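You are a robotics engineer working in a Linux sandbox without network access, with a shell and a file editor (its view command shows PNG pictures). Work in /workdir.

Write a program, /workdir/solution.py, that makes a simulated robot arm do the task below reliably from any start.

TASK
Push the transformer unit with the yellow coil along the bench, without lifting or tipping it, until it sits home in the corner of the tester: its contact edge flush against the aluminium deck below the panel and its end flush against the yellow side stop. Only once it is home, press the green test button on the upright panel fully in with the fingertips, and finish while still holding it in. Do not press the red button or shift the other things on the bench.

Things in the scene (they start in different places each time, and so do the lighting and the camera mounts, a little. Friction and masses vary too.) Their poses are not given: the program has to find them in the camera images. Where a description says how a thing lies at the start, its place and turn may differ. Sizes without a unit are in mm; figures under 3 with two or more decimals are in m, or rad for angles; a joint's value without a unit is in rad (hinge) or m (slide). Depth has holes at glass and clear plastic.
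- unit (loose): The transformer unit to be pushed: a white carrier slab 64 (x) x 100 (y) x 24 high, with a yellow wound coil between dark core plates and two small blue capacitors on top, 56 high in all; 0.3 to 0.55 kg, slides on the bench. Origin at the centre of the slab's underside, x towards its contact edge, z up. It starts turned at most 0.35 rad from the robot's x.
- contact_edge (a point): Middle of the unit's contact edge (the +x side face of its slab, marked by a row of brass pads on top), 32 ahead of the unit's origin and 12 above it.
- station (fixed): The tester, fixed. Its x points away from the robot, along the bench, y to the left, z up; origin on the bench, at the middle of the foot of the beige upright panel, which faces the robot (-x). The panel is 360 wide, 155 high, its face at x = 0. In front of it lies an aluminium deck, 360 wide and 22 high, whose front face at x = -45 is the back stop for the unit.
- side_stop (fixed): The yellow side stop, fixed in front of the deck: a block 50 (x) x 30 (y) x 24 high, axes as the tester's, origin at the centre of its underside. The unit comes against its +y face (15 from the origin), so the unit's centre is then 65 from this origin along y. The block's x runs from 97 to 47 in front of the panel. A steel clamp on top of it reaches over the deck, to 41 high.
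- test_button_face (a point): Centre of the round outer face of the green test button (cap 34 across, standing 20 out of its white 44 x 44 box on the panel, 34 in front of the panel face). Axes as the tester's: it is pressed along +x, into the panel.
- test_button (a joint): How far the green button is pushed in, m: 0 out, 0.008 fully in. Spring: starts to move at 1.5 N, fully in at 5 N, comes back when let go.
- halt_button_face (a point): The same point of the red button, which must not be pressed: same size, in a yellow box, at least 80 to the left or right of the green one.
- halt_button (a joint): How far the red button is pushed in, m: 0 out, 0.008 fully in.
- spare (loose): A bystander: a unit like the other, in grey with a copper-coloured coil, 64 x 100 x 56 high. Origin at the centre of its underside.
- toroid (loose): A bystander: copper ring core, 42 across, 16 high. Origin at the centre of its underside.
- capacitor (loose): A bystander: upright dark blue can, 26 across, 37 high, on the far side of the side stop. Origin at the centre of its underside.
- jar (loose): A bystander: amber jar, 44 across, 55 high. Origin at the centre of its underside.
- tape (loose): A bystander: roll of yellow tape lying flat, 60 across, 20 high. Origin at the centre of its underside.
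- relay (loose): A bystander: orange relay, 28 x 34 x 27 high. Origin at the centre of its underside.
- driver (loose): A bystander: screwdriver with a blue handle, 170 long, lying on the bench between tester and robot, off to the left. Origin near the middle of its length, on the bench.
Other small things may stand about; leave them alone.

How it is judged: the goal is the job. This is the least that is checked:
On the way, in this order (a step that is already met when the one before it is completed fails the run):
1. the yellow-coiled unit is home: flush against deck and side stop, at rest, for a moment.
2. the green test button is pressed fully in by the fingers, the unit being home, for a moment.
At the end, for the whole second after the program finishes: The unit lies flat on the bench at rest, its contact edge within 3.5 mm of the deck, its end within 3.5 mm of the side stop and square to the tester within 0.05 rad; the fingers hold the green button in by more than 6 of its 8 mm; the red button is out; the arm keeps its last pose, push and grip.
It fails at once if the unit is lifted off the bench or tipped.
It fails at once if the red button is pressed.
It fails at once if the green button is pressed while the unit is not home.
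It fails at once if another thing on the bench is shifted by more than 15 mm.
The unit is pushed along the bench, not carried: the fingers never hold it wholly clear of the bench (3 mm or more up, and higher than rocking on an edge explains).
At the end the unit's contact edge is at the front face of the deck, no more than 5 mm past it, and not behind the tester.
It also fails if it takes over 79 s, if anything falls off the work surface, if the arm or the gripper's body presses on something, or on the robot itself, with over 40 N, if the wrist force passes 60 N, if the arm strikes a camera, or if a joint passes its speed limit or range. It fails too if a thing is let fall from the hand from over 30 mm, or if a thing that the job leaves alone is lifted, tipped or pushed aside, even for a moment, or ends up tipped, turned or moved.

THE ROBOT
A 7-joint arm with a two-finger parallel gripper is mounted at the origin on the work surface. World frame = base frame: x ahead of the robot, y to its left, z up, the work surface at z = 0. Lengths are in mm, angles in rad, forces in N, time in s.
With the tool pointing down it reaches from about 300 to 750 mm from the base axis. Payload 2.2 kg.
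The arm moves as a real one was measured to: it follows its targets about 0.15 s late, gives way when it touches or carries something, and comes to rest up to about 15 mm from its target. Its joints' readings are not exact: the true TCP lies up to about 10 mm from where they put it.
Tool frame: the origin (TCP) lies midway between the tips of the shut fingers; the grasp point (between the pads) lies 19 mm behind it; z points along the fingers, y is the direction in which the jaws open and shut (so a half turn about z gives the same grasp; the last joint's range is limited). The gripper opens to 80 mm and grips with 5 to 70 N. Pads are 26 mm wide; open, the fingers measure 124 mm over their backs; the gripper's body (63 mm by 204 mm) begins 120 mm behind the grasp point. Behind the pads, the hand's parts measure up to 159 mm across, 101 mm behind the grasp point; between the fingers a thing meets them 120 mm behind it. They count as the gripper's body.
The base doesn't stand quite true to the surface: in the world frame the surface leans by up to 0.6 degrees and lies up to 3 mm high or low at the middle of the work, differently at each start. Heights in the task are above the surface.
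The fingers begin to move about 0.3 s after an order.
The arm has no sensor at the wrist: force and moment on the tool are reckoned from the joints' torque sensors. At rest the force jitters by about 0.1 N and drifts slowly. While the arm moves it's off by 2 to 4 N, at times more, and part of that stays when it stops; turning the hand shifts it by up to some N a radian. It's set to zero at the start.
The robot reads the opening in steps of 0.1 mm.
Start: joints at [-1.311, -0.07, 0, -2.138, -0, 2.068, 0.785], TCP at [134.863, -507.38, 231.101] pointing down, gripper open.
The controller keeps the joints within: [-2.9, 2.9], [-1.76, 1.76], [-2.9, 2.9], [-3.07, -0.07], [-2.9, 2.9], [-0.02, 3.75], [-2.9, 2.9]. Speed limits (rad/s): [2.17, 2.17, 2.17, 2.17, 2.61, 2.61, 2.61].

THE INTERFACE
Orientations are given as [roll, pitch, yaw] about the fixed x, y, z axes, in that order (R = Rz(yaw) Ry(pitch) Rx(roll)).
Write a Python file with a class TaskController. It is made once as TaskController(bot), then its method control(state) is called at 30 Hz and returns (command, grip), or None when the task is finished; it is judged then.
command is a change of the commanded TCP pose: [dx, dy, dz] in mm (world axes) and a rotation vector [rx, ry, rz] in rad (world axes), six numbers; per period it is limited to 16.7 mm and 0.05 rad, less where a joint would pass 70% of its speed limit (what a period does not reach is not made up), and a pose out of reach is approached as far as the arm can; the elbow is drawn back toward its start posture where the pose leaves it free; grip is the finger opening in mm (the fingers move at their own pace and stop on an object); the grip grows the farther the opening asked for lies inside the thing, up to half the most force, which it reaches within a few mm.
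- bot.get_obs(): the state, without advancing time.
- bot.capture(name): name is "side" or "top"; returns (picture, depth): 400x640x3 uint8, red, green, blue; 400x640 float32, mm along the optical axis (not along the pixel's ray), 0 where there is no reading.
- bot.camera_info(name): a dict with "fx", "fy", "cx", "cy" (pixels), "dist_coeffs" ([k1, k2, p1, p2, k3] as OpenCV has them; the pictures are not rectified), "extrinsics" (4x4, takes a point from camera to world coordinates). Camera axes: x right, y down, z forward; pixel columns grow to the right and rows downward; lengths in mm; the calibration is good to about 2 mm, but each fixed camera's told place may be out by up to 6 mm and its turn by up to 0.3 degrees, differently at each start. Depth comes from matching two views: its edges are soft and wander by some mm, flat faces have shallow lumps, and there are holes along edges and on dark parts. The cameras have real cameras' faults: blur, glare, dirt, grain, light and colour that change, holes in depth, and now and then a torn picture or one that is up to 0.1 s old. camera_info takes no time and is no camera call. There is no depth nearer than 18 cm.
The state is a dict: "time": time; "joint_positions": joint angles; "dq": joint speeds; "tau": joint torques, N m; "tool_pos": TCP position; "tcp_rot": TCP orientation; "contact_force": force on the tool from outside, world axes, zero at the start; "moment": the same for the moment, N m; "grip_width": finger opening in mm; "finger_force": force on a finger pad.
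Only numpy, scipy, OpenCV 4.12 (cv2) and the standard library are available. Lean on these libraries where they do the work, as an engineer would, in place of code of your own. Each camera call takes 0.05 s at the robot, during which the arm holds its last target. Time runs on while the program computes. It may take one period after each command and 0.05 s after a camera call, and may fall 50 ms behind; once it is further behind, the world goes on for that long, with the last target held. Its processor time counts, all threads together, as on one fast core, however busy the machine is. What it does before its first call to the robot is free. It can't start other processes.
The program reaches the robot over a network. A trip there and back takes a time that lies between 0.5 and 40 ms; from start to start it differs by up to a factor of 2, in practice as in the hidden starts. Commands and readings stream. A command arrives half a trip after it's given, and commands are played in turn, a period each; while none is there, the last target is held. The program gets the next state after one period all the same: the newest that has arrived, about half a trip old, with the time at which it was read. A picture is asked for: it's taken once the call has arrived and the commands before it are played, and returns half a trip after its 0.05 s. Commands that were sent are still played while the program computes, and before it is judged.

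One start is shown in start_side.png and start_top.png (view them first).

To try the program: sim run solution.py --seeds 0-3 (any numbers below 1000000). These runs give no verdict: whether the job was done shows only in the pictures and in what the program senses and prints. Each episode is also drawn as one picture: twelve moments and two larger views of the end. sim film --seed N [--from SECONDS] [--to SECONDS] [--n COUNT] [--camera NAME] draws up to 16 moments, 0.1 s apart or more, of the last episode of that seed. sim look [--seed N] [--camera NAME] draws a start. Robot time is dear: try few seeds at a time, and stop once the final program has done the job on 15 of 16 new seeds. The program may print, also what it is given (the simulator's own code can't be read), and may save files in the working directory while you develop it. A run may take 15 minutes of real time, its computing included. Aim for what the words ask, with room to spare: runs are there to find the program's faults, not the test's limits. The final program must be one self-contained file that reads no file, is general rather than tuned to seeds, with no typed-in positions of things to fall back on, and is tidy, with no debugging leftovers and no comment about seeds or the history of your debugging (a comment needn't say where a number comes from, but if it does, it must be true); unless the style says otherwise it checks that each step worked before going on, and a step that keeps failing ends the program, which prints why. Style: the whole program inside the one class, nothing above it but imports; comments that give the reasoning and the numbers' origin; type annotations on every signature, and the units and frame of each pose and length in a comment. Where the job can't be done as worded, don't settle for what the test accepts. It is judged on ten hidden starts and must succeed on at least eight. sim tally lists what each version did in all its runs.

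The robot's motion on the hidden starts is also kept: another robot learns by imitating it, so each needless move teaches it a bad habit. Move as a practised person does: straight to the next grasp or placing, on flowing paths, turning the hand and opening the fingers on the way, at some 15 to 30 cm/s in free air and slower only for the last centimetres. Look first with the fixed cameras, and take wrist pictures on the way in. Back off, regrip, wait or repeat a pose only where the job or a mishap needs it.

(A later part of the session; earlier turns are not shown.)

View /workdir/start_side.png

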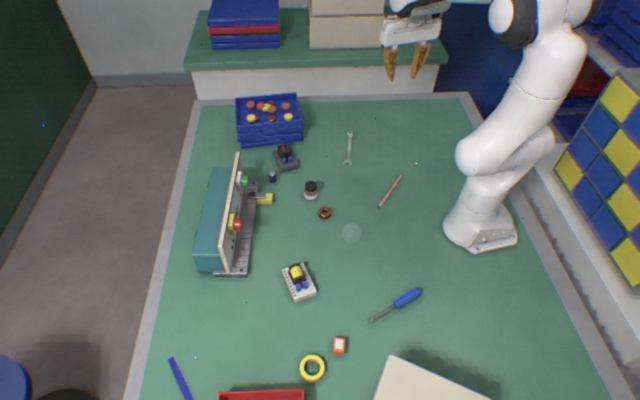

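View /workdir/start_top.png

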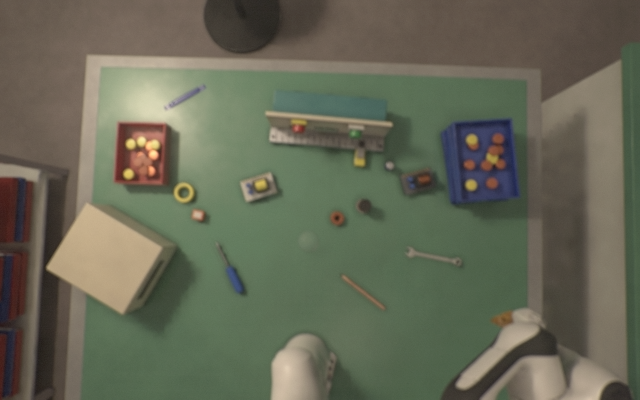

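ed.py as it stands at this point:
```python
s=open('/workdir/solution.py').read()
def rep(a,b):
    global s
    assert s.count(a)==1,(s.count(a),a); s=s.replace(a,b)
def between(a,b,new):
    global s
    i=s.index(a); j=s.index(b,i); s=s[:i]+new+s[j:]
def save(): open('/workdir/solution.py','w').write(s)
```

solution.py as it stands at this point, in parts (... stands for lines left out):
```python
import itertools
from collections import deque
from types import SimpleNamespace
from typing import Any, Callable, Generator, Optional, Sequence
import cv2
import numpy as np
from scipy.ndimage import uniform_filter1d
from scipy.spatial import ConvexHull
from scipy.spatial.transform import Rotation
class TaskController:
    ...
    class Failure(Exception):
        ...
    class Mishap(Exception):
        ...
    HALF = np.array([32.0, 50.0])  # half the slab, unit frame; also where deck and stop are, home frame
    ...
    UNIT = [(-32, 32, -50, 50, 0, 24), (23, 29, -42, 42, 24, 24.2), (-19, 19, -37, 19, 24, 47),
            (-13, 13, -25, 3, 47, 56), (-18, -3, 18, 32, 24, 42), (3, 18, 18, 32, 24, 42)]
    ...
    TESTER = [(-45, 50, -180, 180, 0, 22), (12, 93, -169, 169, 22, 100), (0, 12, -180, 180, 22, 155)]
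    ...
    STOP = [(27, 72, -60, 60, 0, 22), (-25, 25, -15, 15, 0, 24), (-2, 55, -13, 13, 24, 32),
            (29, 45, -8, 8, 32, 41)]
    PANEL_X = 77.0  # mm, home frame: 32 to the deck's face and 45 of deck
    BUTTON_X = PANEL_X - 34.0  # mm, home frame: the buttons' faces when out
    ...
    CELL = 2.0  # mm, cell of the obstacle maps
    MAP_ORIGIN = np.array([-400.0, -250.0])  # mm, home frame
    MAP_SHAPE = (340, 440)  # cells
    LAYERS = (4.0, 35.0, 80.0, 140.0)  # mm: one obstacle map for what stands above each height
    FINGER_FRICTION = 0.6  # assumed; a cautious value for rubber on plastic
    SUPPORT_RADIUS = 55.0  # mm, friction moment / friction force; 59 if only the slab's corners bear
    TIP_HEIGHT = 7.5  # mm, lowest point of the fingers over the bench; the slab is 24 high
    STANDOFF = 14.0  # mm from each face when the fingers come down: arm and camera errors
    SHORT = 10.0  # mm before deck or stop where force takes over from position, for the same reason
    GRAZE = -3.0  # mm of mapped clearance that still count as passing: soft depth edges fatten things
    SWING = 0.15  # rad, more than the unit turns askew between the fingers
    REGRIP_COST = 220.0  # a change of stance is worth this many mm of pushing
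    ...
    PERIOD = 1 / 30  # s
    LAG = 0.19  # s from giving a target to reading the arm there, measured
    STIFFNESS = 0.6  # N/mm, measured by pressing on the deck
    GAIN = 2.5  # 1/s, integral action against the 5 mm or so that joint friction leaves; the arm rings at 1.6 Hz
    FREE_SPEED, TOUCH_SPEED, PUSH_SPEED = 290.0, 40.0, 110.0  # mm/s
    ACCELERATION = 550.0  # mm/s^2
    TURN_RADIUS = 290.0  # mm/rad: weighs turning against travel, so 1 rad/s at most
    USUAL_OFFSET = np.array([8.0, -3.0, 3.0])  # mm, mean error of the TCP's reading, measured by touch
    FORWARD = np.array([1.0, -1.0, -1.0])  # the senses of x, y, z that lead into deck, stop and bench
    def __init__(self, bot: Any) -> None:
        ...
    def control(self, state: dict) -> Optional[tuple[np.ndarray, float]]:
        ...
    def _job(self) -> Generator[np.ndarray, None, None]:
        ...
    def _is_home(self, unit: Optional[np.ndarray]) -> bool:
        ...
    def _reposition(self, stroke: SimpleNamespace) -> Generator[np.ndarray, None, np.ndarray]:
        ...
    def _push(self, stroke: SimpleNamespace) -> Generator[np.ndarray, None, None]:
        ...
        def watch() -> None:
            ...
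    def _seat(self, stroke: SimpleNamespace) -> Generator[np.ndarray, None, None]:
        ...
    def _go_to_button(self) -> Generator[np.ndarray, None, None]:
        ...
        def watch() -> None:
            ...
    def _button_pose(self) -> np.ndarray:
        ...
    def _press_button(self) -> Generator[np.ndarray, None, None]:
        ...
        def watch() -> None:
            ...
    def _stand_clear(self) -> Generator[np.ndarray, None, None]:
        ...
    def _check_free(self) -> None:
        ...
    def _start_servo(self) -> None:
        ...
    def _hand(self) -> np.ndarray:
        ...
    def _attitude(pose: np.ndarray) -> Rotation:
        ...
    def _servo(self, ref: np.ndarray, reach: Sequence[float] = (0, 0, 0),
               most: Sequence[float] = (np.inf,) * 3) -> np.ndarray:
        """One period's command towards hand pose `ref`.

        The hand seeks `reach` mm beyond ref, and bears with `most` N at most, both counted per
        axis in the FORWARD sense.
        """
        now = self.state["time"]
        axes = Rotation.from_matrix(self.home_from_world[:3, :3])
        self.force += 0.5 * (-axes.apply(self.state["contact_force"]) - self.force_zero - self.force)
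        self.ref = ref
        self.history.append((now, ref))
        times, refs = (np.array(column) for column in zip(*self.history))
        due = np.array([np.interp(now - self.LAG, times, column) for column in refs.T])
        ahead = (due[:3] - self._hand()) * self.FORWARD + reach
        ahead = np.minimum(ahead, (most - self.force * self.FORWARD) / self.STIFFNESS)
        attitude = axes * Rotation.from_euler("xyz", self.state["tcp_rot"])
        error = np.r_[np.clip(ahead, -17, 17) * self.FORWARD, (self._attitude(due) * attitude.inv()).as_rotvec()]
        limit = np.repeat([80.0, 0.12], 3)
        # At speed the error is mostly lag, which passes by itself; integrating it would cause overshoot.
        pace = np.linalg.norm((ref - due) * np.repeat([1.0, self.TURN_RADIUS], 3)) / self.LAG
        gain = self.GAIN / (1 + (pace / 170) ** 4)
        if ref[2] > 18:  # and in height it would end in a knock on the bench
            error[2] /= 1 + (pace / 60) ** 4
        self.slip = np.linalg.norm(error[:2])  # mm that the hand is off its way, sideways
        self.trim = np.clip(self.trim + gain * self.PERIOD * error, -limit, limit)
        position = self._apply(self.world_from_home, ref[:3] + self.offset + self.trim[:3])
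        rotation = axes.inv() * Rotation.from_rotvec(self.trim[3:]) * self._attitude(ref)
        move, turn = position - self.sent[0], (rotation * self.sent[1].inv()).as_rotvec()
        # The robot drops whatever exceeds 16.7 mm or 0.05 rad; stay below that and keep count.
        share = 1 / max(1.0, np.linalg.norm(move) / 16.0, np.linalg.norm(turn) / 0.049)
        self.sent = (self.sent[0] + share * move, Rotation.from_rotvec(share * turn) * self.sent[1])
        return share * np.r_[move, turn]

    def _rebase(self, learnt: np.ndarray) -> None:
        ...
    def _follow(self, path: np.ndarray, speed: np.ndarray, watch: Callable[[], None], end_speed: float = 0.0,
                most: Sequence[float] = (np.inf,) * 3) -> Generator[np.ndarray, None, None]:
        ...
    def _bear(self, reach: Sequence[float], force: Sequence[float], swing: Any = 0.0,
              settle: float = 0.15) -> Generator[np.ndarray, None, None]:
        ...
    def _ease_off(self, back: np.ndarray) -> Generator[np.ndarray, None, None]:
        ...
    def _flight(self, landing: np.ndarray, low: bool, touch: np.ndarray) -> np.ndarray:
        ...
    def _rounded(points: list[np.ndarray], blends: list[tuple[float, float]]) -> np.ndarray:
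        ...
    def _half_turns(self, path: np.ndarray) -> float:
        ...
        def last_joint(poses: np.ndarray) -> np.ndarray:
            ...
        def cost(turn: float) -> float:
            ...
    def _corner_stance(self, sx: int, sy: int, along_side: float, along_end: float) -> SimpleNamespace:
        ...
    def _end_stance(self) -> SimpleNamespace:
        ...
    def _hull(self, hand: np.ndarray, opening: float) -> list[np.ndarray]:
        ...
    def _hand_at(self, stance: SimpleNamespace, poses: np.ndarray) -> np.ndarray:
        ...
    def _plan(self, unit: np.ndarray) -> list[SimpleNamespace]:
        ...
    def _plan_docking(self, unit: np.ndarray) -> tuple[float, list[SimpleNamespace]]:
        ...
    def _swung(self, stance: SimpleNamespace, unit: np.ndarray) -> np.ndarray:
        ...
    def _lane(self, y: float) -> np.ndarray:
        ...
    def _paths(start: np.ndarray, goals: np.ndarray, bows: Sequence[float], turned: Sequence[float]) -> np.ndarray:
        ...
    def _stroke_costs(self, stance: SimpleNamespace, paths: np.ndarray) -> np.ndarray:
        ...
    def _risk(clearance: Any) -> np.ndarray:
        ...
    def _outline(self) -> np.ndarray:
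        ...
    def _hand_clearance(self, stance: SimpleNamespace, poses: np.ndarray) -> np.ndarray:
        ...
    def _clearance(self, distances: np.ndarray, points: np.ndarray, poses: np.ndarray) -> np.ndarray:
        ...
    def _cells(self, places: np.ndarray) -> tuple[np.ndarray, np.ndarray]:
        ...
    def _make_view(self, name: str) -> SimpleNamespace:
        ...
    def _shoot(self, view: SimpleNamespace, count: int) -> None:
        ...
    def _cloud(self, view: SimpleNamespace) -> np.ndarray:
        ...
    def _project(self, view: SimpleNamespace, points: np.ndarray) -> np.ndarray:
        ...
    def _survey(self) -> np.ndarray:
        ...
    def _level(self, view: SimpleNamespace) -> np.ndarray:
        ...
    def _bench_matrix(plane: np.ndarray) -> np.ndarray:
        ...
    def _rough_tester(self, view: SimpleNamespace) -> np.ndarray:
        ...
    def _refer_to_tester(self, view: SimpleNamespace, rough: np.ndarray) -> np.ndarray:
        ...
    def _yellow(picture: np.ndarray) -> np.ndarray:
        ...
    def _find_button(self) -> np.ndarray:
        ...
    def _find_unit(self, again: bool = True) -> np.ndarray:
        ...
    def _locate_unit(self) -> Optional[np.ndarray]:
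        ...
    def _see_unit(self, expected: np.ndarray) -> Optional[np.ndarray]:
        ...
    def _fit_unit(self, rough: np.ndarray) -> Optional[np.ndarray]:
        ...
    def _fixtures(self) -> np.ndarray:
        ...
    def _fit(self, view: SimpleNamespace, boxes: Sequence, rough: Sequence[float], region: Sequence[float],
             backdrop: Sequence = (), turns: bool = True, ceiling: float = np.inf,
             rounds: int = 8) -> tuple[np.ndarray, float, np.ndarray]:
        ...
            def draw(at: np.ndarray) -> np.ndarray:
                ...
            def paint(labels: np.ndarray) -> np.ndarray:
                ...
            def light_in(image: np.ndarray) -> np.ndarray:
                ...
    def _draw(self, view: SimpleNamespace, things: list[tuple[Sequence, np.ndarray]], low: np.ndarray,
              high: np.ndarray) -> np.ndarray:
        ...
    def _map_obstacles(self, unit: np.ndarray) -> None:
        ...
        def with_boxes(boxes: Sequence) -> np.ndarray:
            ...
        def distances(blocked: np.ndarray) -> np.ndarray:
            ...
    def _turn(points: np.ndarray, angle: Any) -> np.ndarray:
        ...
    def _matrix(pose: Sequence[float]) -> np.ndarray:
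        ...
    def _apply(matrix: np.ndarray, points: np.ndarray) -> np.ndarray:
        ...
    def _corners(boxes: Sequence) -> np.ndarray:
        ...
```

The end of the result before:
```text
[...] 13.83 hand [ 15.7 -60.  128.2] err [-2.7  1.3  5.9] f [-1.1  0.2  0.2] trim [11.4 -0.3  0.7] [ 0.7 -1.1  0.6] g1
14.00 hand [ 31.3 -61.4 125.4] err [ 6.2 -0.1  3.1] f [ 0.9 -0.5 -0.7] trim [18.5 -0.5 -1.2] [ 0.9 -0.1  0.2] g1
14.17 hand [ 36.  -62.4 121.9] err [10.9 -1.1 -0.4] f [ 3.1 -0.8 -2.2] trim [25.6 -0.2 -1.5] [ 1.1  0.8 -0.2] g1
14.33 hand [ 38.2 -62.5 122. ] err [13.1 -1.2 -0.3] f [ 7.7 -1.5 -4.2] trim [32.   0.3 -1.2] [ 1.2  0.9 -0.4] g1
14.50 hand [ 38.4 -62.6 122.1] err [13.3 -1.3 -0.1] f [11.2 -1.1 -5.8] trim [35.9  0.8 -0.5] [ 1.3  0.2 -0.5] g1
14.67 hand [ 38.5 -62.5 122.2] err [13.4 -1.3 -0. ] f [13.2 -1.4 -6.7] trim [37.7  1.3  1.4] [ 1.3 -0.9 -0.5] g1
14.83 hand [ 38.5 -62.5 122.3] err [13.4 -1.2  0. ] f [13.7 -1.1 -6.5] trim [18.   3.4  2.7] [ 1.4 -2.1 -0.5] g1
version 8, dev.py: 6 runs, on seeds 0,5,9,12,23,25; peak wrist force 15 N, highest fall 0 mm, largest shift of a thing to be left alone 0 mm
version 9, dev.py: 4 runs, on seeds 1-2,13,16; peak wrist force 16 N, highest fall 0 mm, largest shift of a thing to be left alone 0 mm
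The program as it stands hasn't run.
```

```bash
cd /workdir && cat > e.py <<'EOF'
from ed import *
import ed
rep("""        attitude = axes * Rotation.from_euler("xyz", self.state["tcp_rot"])
""","""        # In height the limit holds both ways: the pads' friction could raise the edge of a 3 to 5 N unit.
        ahead[2] = max(ahead[2], (self.force[2] - 0.7 * most[2]) / self.STIFFNESS)
        attitude = axes * Rotation.from_euler("xyz", self.state["tcp_rot"])
""")
ed.save()
EOF
python3 e.py; sim run solution.py --seeds 100-103
```

```text
seed 100: ran (15.07 s, 0.53 s of it while the program computed)
  peaks (forces smoothed over 0.04 s; joint_speed as a share of its limit): {'wrist_N': 15.26, 'joint_speed': 0.34}
  printed:
    Done at 13.8 s: unit home (off by -0.3 mm, 1.5 mm, -0.010 rad), green button held in with 14 N.
seed 101: ran (14.22 s, 0.47 s of it while the program computed)
  peaks (forces smoothed over 0.04 s; joint_speed as a share of its limit): {'wrist_N': 17.47, 'joint_speed': 0.39}
  printed:
    Done at 12.9 s: unit home (off by 0.3 mm, -0.8 mm, -0.021 rad), green button held in with 13 N.
seed 102: ran (15.0 s, 0.56 s of it while the program computed)
  peaks (forces smoothed over 0.04 s; joint_speed as a share of its limit): {'wrist_N': 15.57, 'joint_speed': 0.39}
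  printed:
    Done at 13.7 s: unit home (off by 1.7 mm, 0.0 mm, 0.003 rad), green button held in with 14 N.
seed 103: ran (19.52 s, 0.92 s of it while the program computed)
  peaks (forces smoothed over 0.04 s; joint_speed as a share of its limit): {'wrist_N': 16.21, 'joint_speed': 0.44}
  printed:
    Done at 18.2 s: unit home (off by -0.2 mm, 0.8 mm, -0.010 rad), green button held in with 13 N.
seed 100 drawn, picture: /workdir/pics/film_61_100.png
seed 101 drawn, picture: /workdir/pics/film_61_101.png
seed 102 drawn, picture: /workdir/pics/film_61_102.png
seed 103 drawn, picture: /workdir/pics/film_61_103.png
4 run
```

View /workdir/pics/film_61_103.png

View /workdir/pics/film_61_101.png

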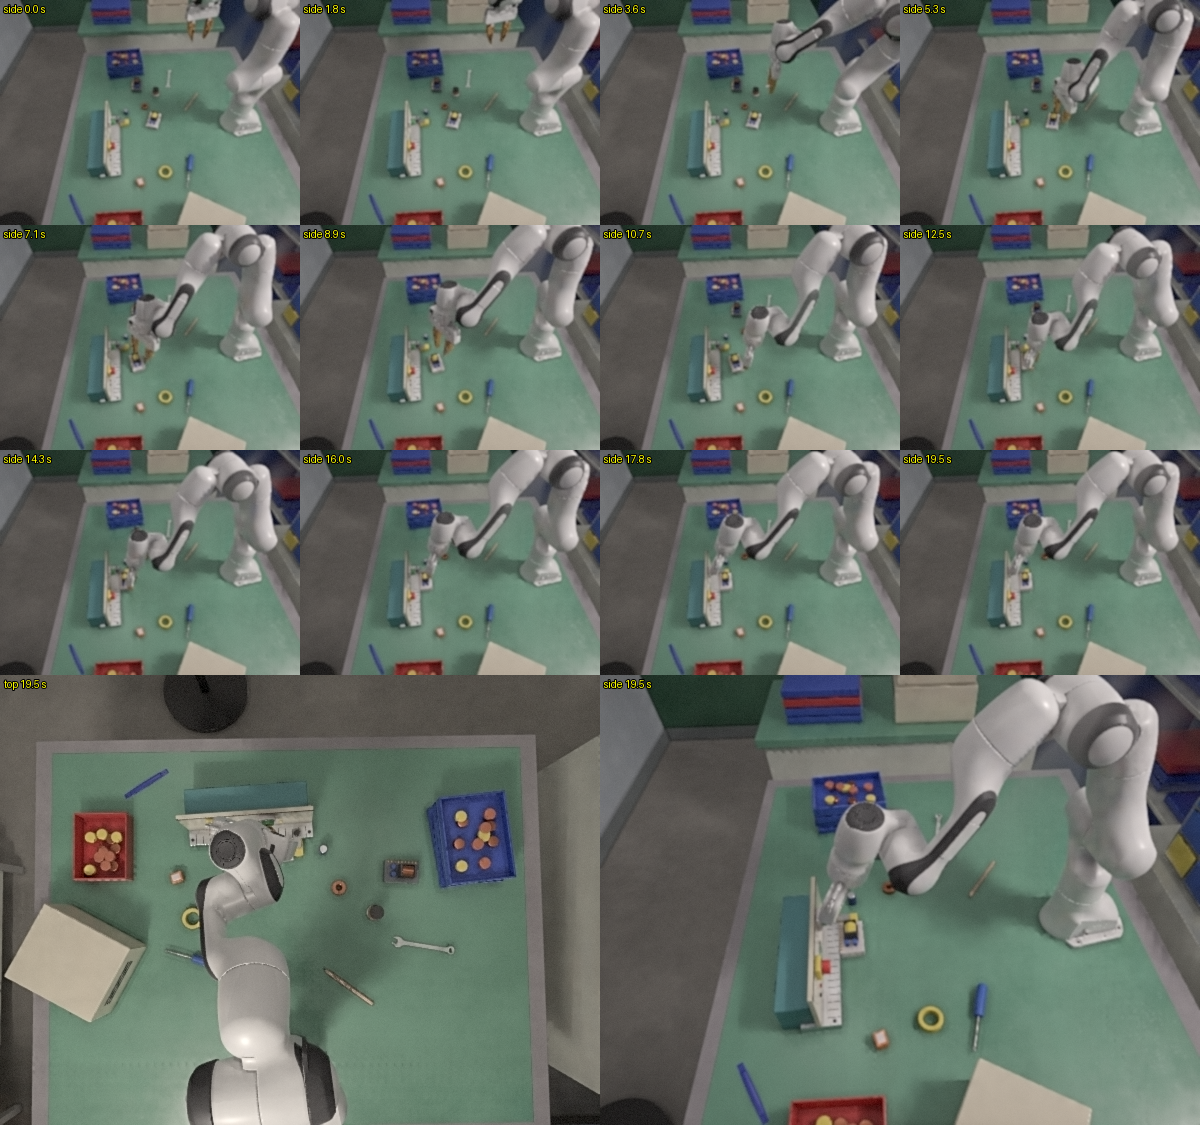

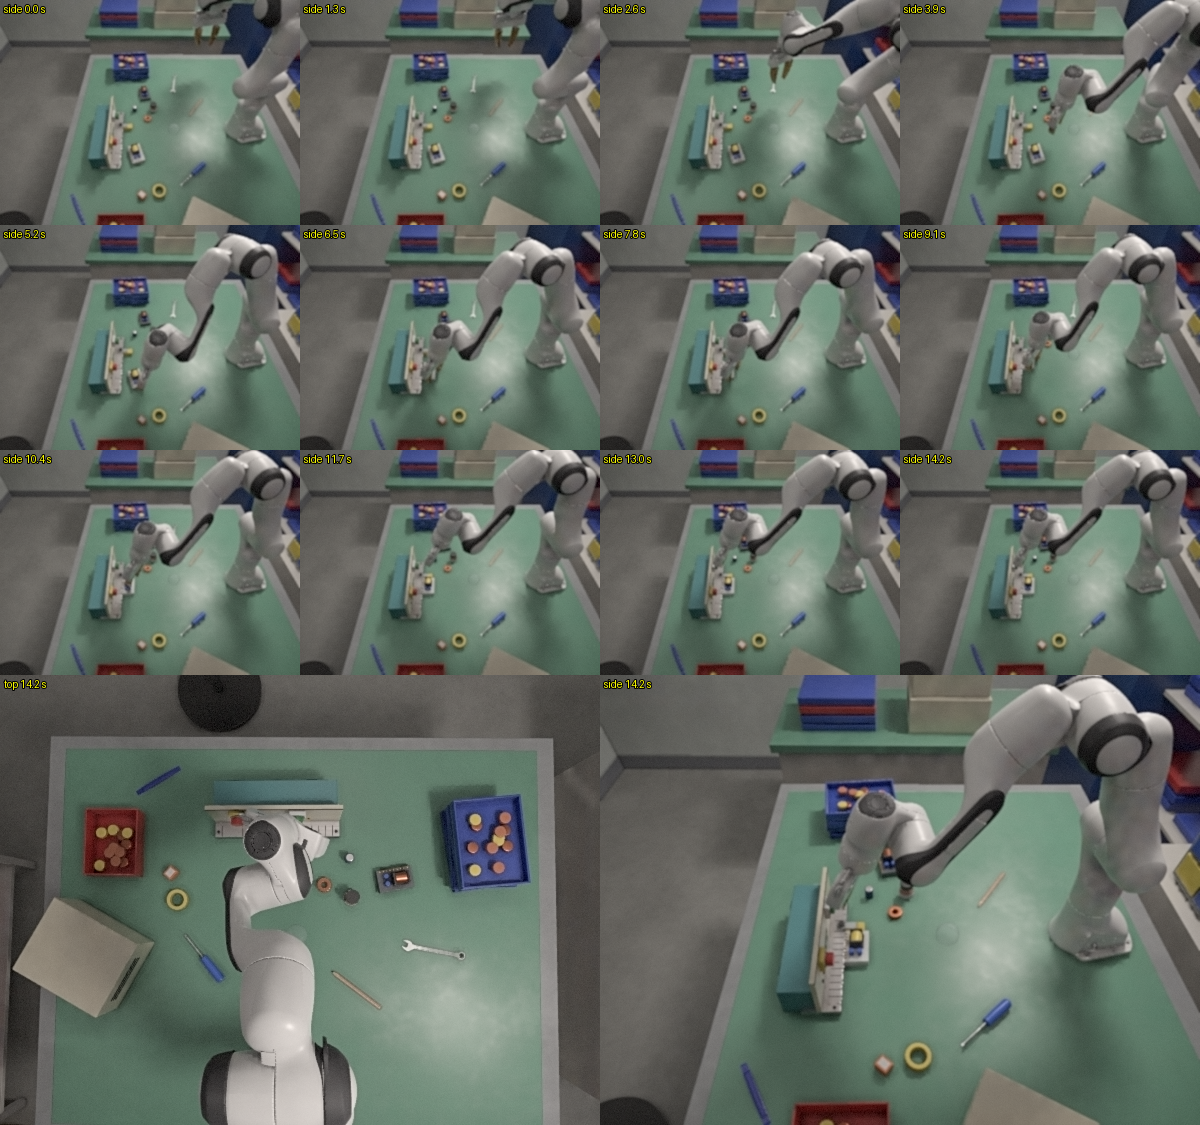

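```bash
cd /workdir && sim run solution.py --seeds 104-109; sim tally | tail -2
```

```text
seed 104: ran (14.83 s, 0.43 s of it while the program computed)
  peaks (forces smoothed over 0.04 s; joint_speed as a share of its limit): {'wrist_N': 16.84, 'joint_speed': 0.36}
  printed:
    Done at 13.5 s: unit home (off by -2.6 mm, 0.8 mm, 0.013 rad), green button held in with 14 N.
seed 105: ran (2.33 s, 0.67 s of it while the program computed)
  peaks (forces smoothed over 0.04 s; joint_speed as a share of its limit): {'wrist_N': 0.07, 'joint_speed': 0.0}
  printed:
    Stopped at 0.1 s: no way to push the unit home without touching a bystander
seed 106: ran (12.67 s, 0.45 s of it while the program computed)
  peaks (forces smoothed over 0.04 s; joint_speed as a share of its limit): {'wrist_N': 15.85, 'joint_speed': 0.34}
  printed:
    Done at 11.4 s: unit home (off by -2.0 mm, -0.1 mm, -0.018 rad), green button held in with 14 N.
seed 107: ran (14.08 s, 0.57 s of it while the program computed)
  peaks (forces smoothed over 0.04 s; joint_speed as a share of its limit): {'wrist_N': 14.75, 'joint_speed': 0.42}
  printed:
    Done at 12.8 s: unit home (off by 0.4 mm, 0.7 mm, 0.012 rad), green button held in with 14 N.
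seed 108: ran (14.92 s, 0.49 s of it while the program computed)
  peaks (forces smoothed over 0.04 s; joint_speed as a share of its limit): {'wrist_N': 16.2, 'joint_speed': 0.52}
  printed:
    Done at 13.6 s: unit home (off by -0.7 mm, -0.5 mm, 0.009 rad), green button held in with 14 N.
seed 109: ran (26.67 s, 1.4 s of it while the program computed)
  peaks (forces smoothed over 0.04 s; joint_speed as a share of its limit): {'wrist_N': 16.14, 'joint_speed': 0.58}
  printed:
    Done at 25.4 s: unit home (off by 0.3 mm, 0.5 mm, -0.034 rad), green button held in with 13 N.
seed 104 drawn, picture: /workdir/pics/film_67_104.png
seed 106 drawn, picture: /workdir/pics/film_67_106.png
seed 107 drawn, picture: /workdir/pics/film_67_107.png
seed 108 drawn, picture: /workdir/pics/film_67_108.png
seed 109 drawn, picture: /workdir/pics/film_67_109.png
6 run
version 9, dev.py: 4 runs, on seeds 1-2,13,16; peak wrist force 16 N, highest fall 0 mm, largest shift of a thing to be left alone 0 mm
version 10, solution.py as it stands: 10 runs, on seeds 100-109; peak wrist force 18 N, highest fall 0 mm, largest shift of a thing to be left alone 0 mm
```

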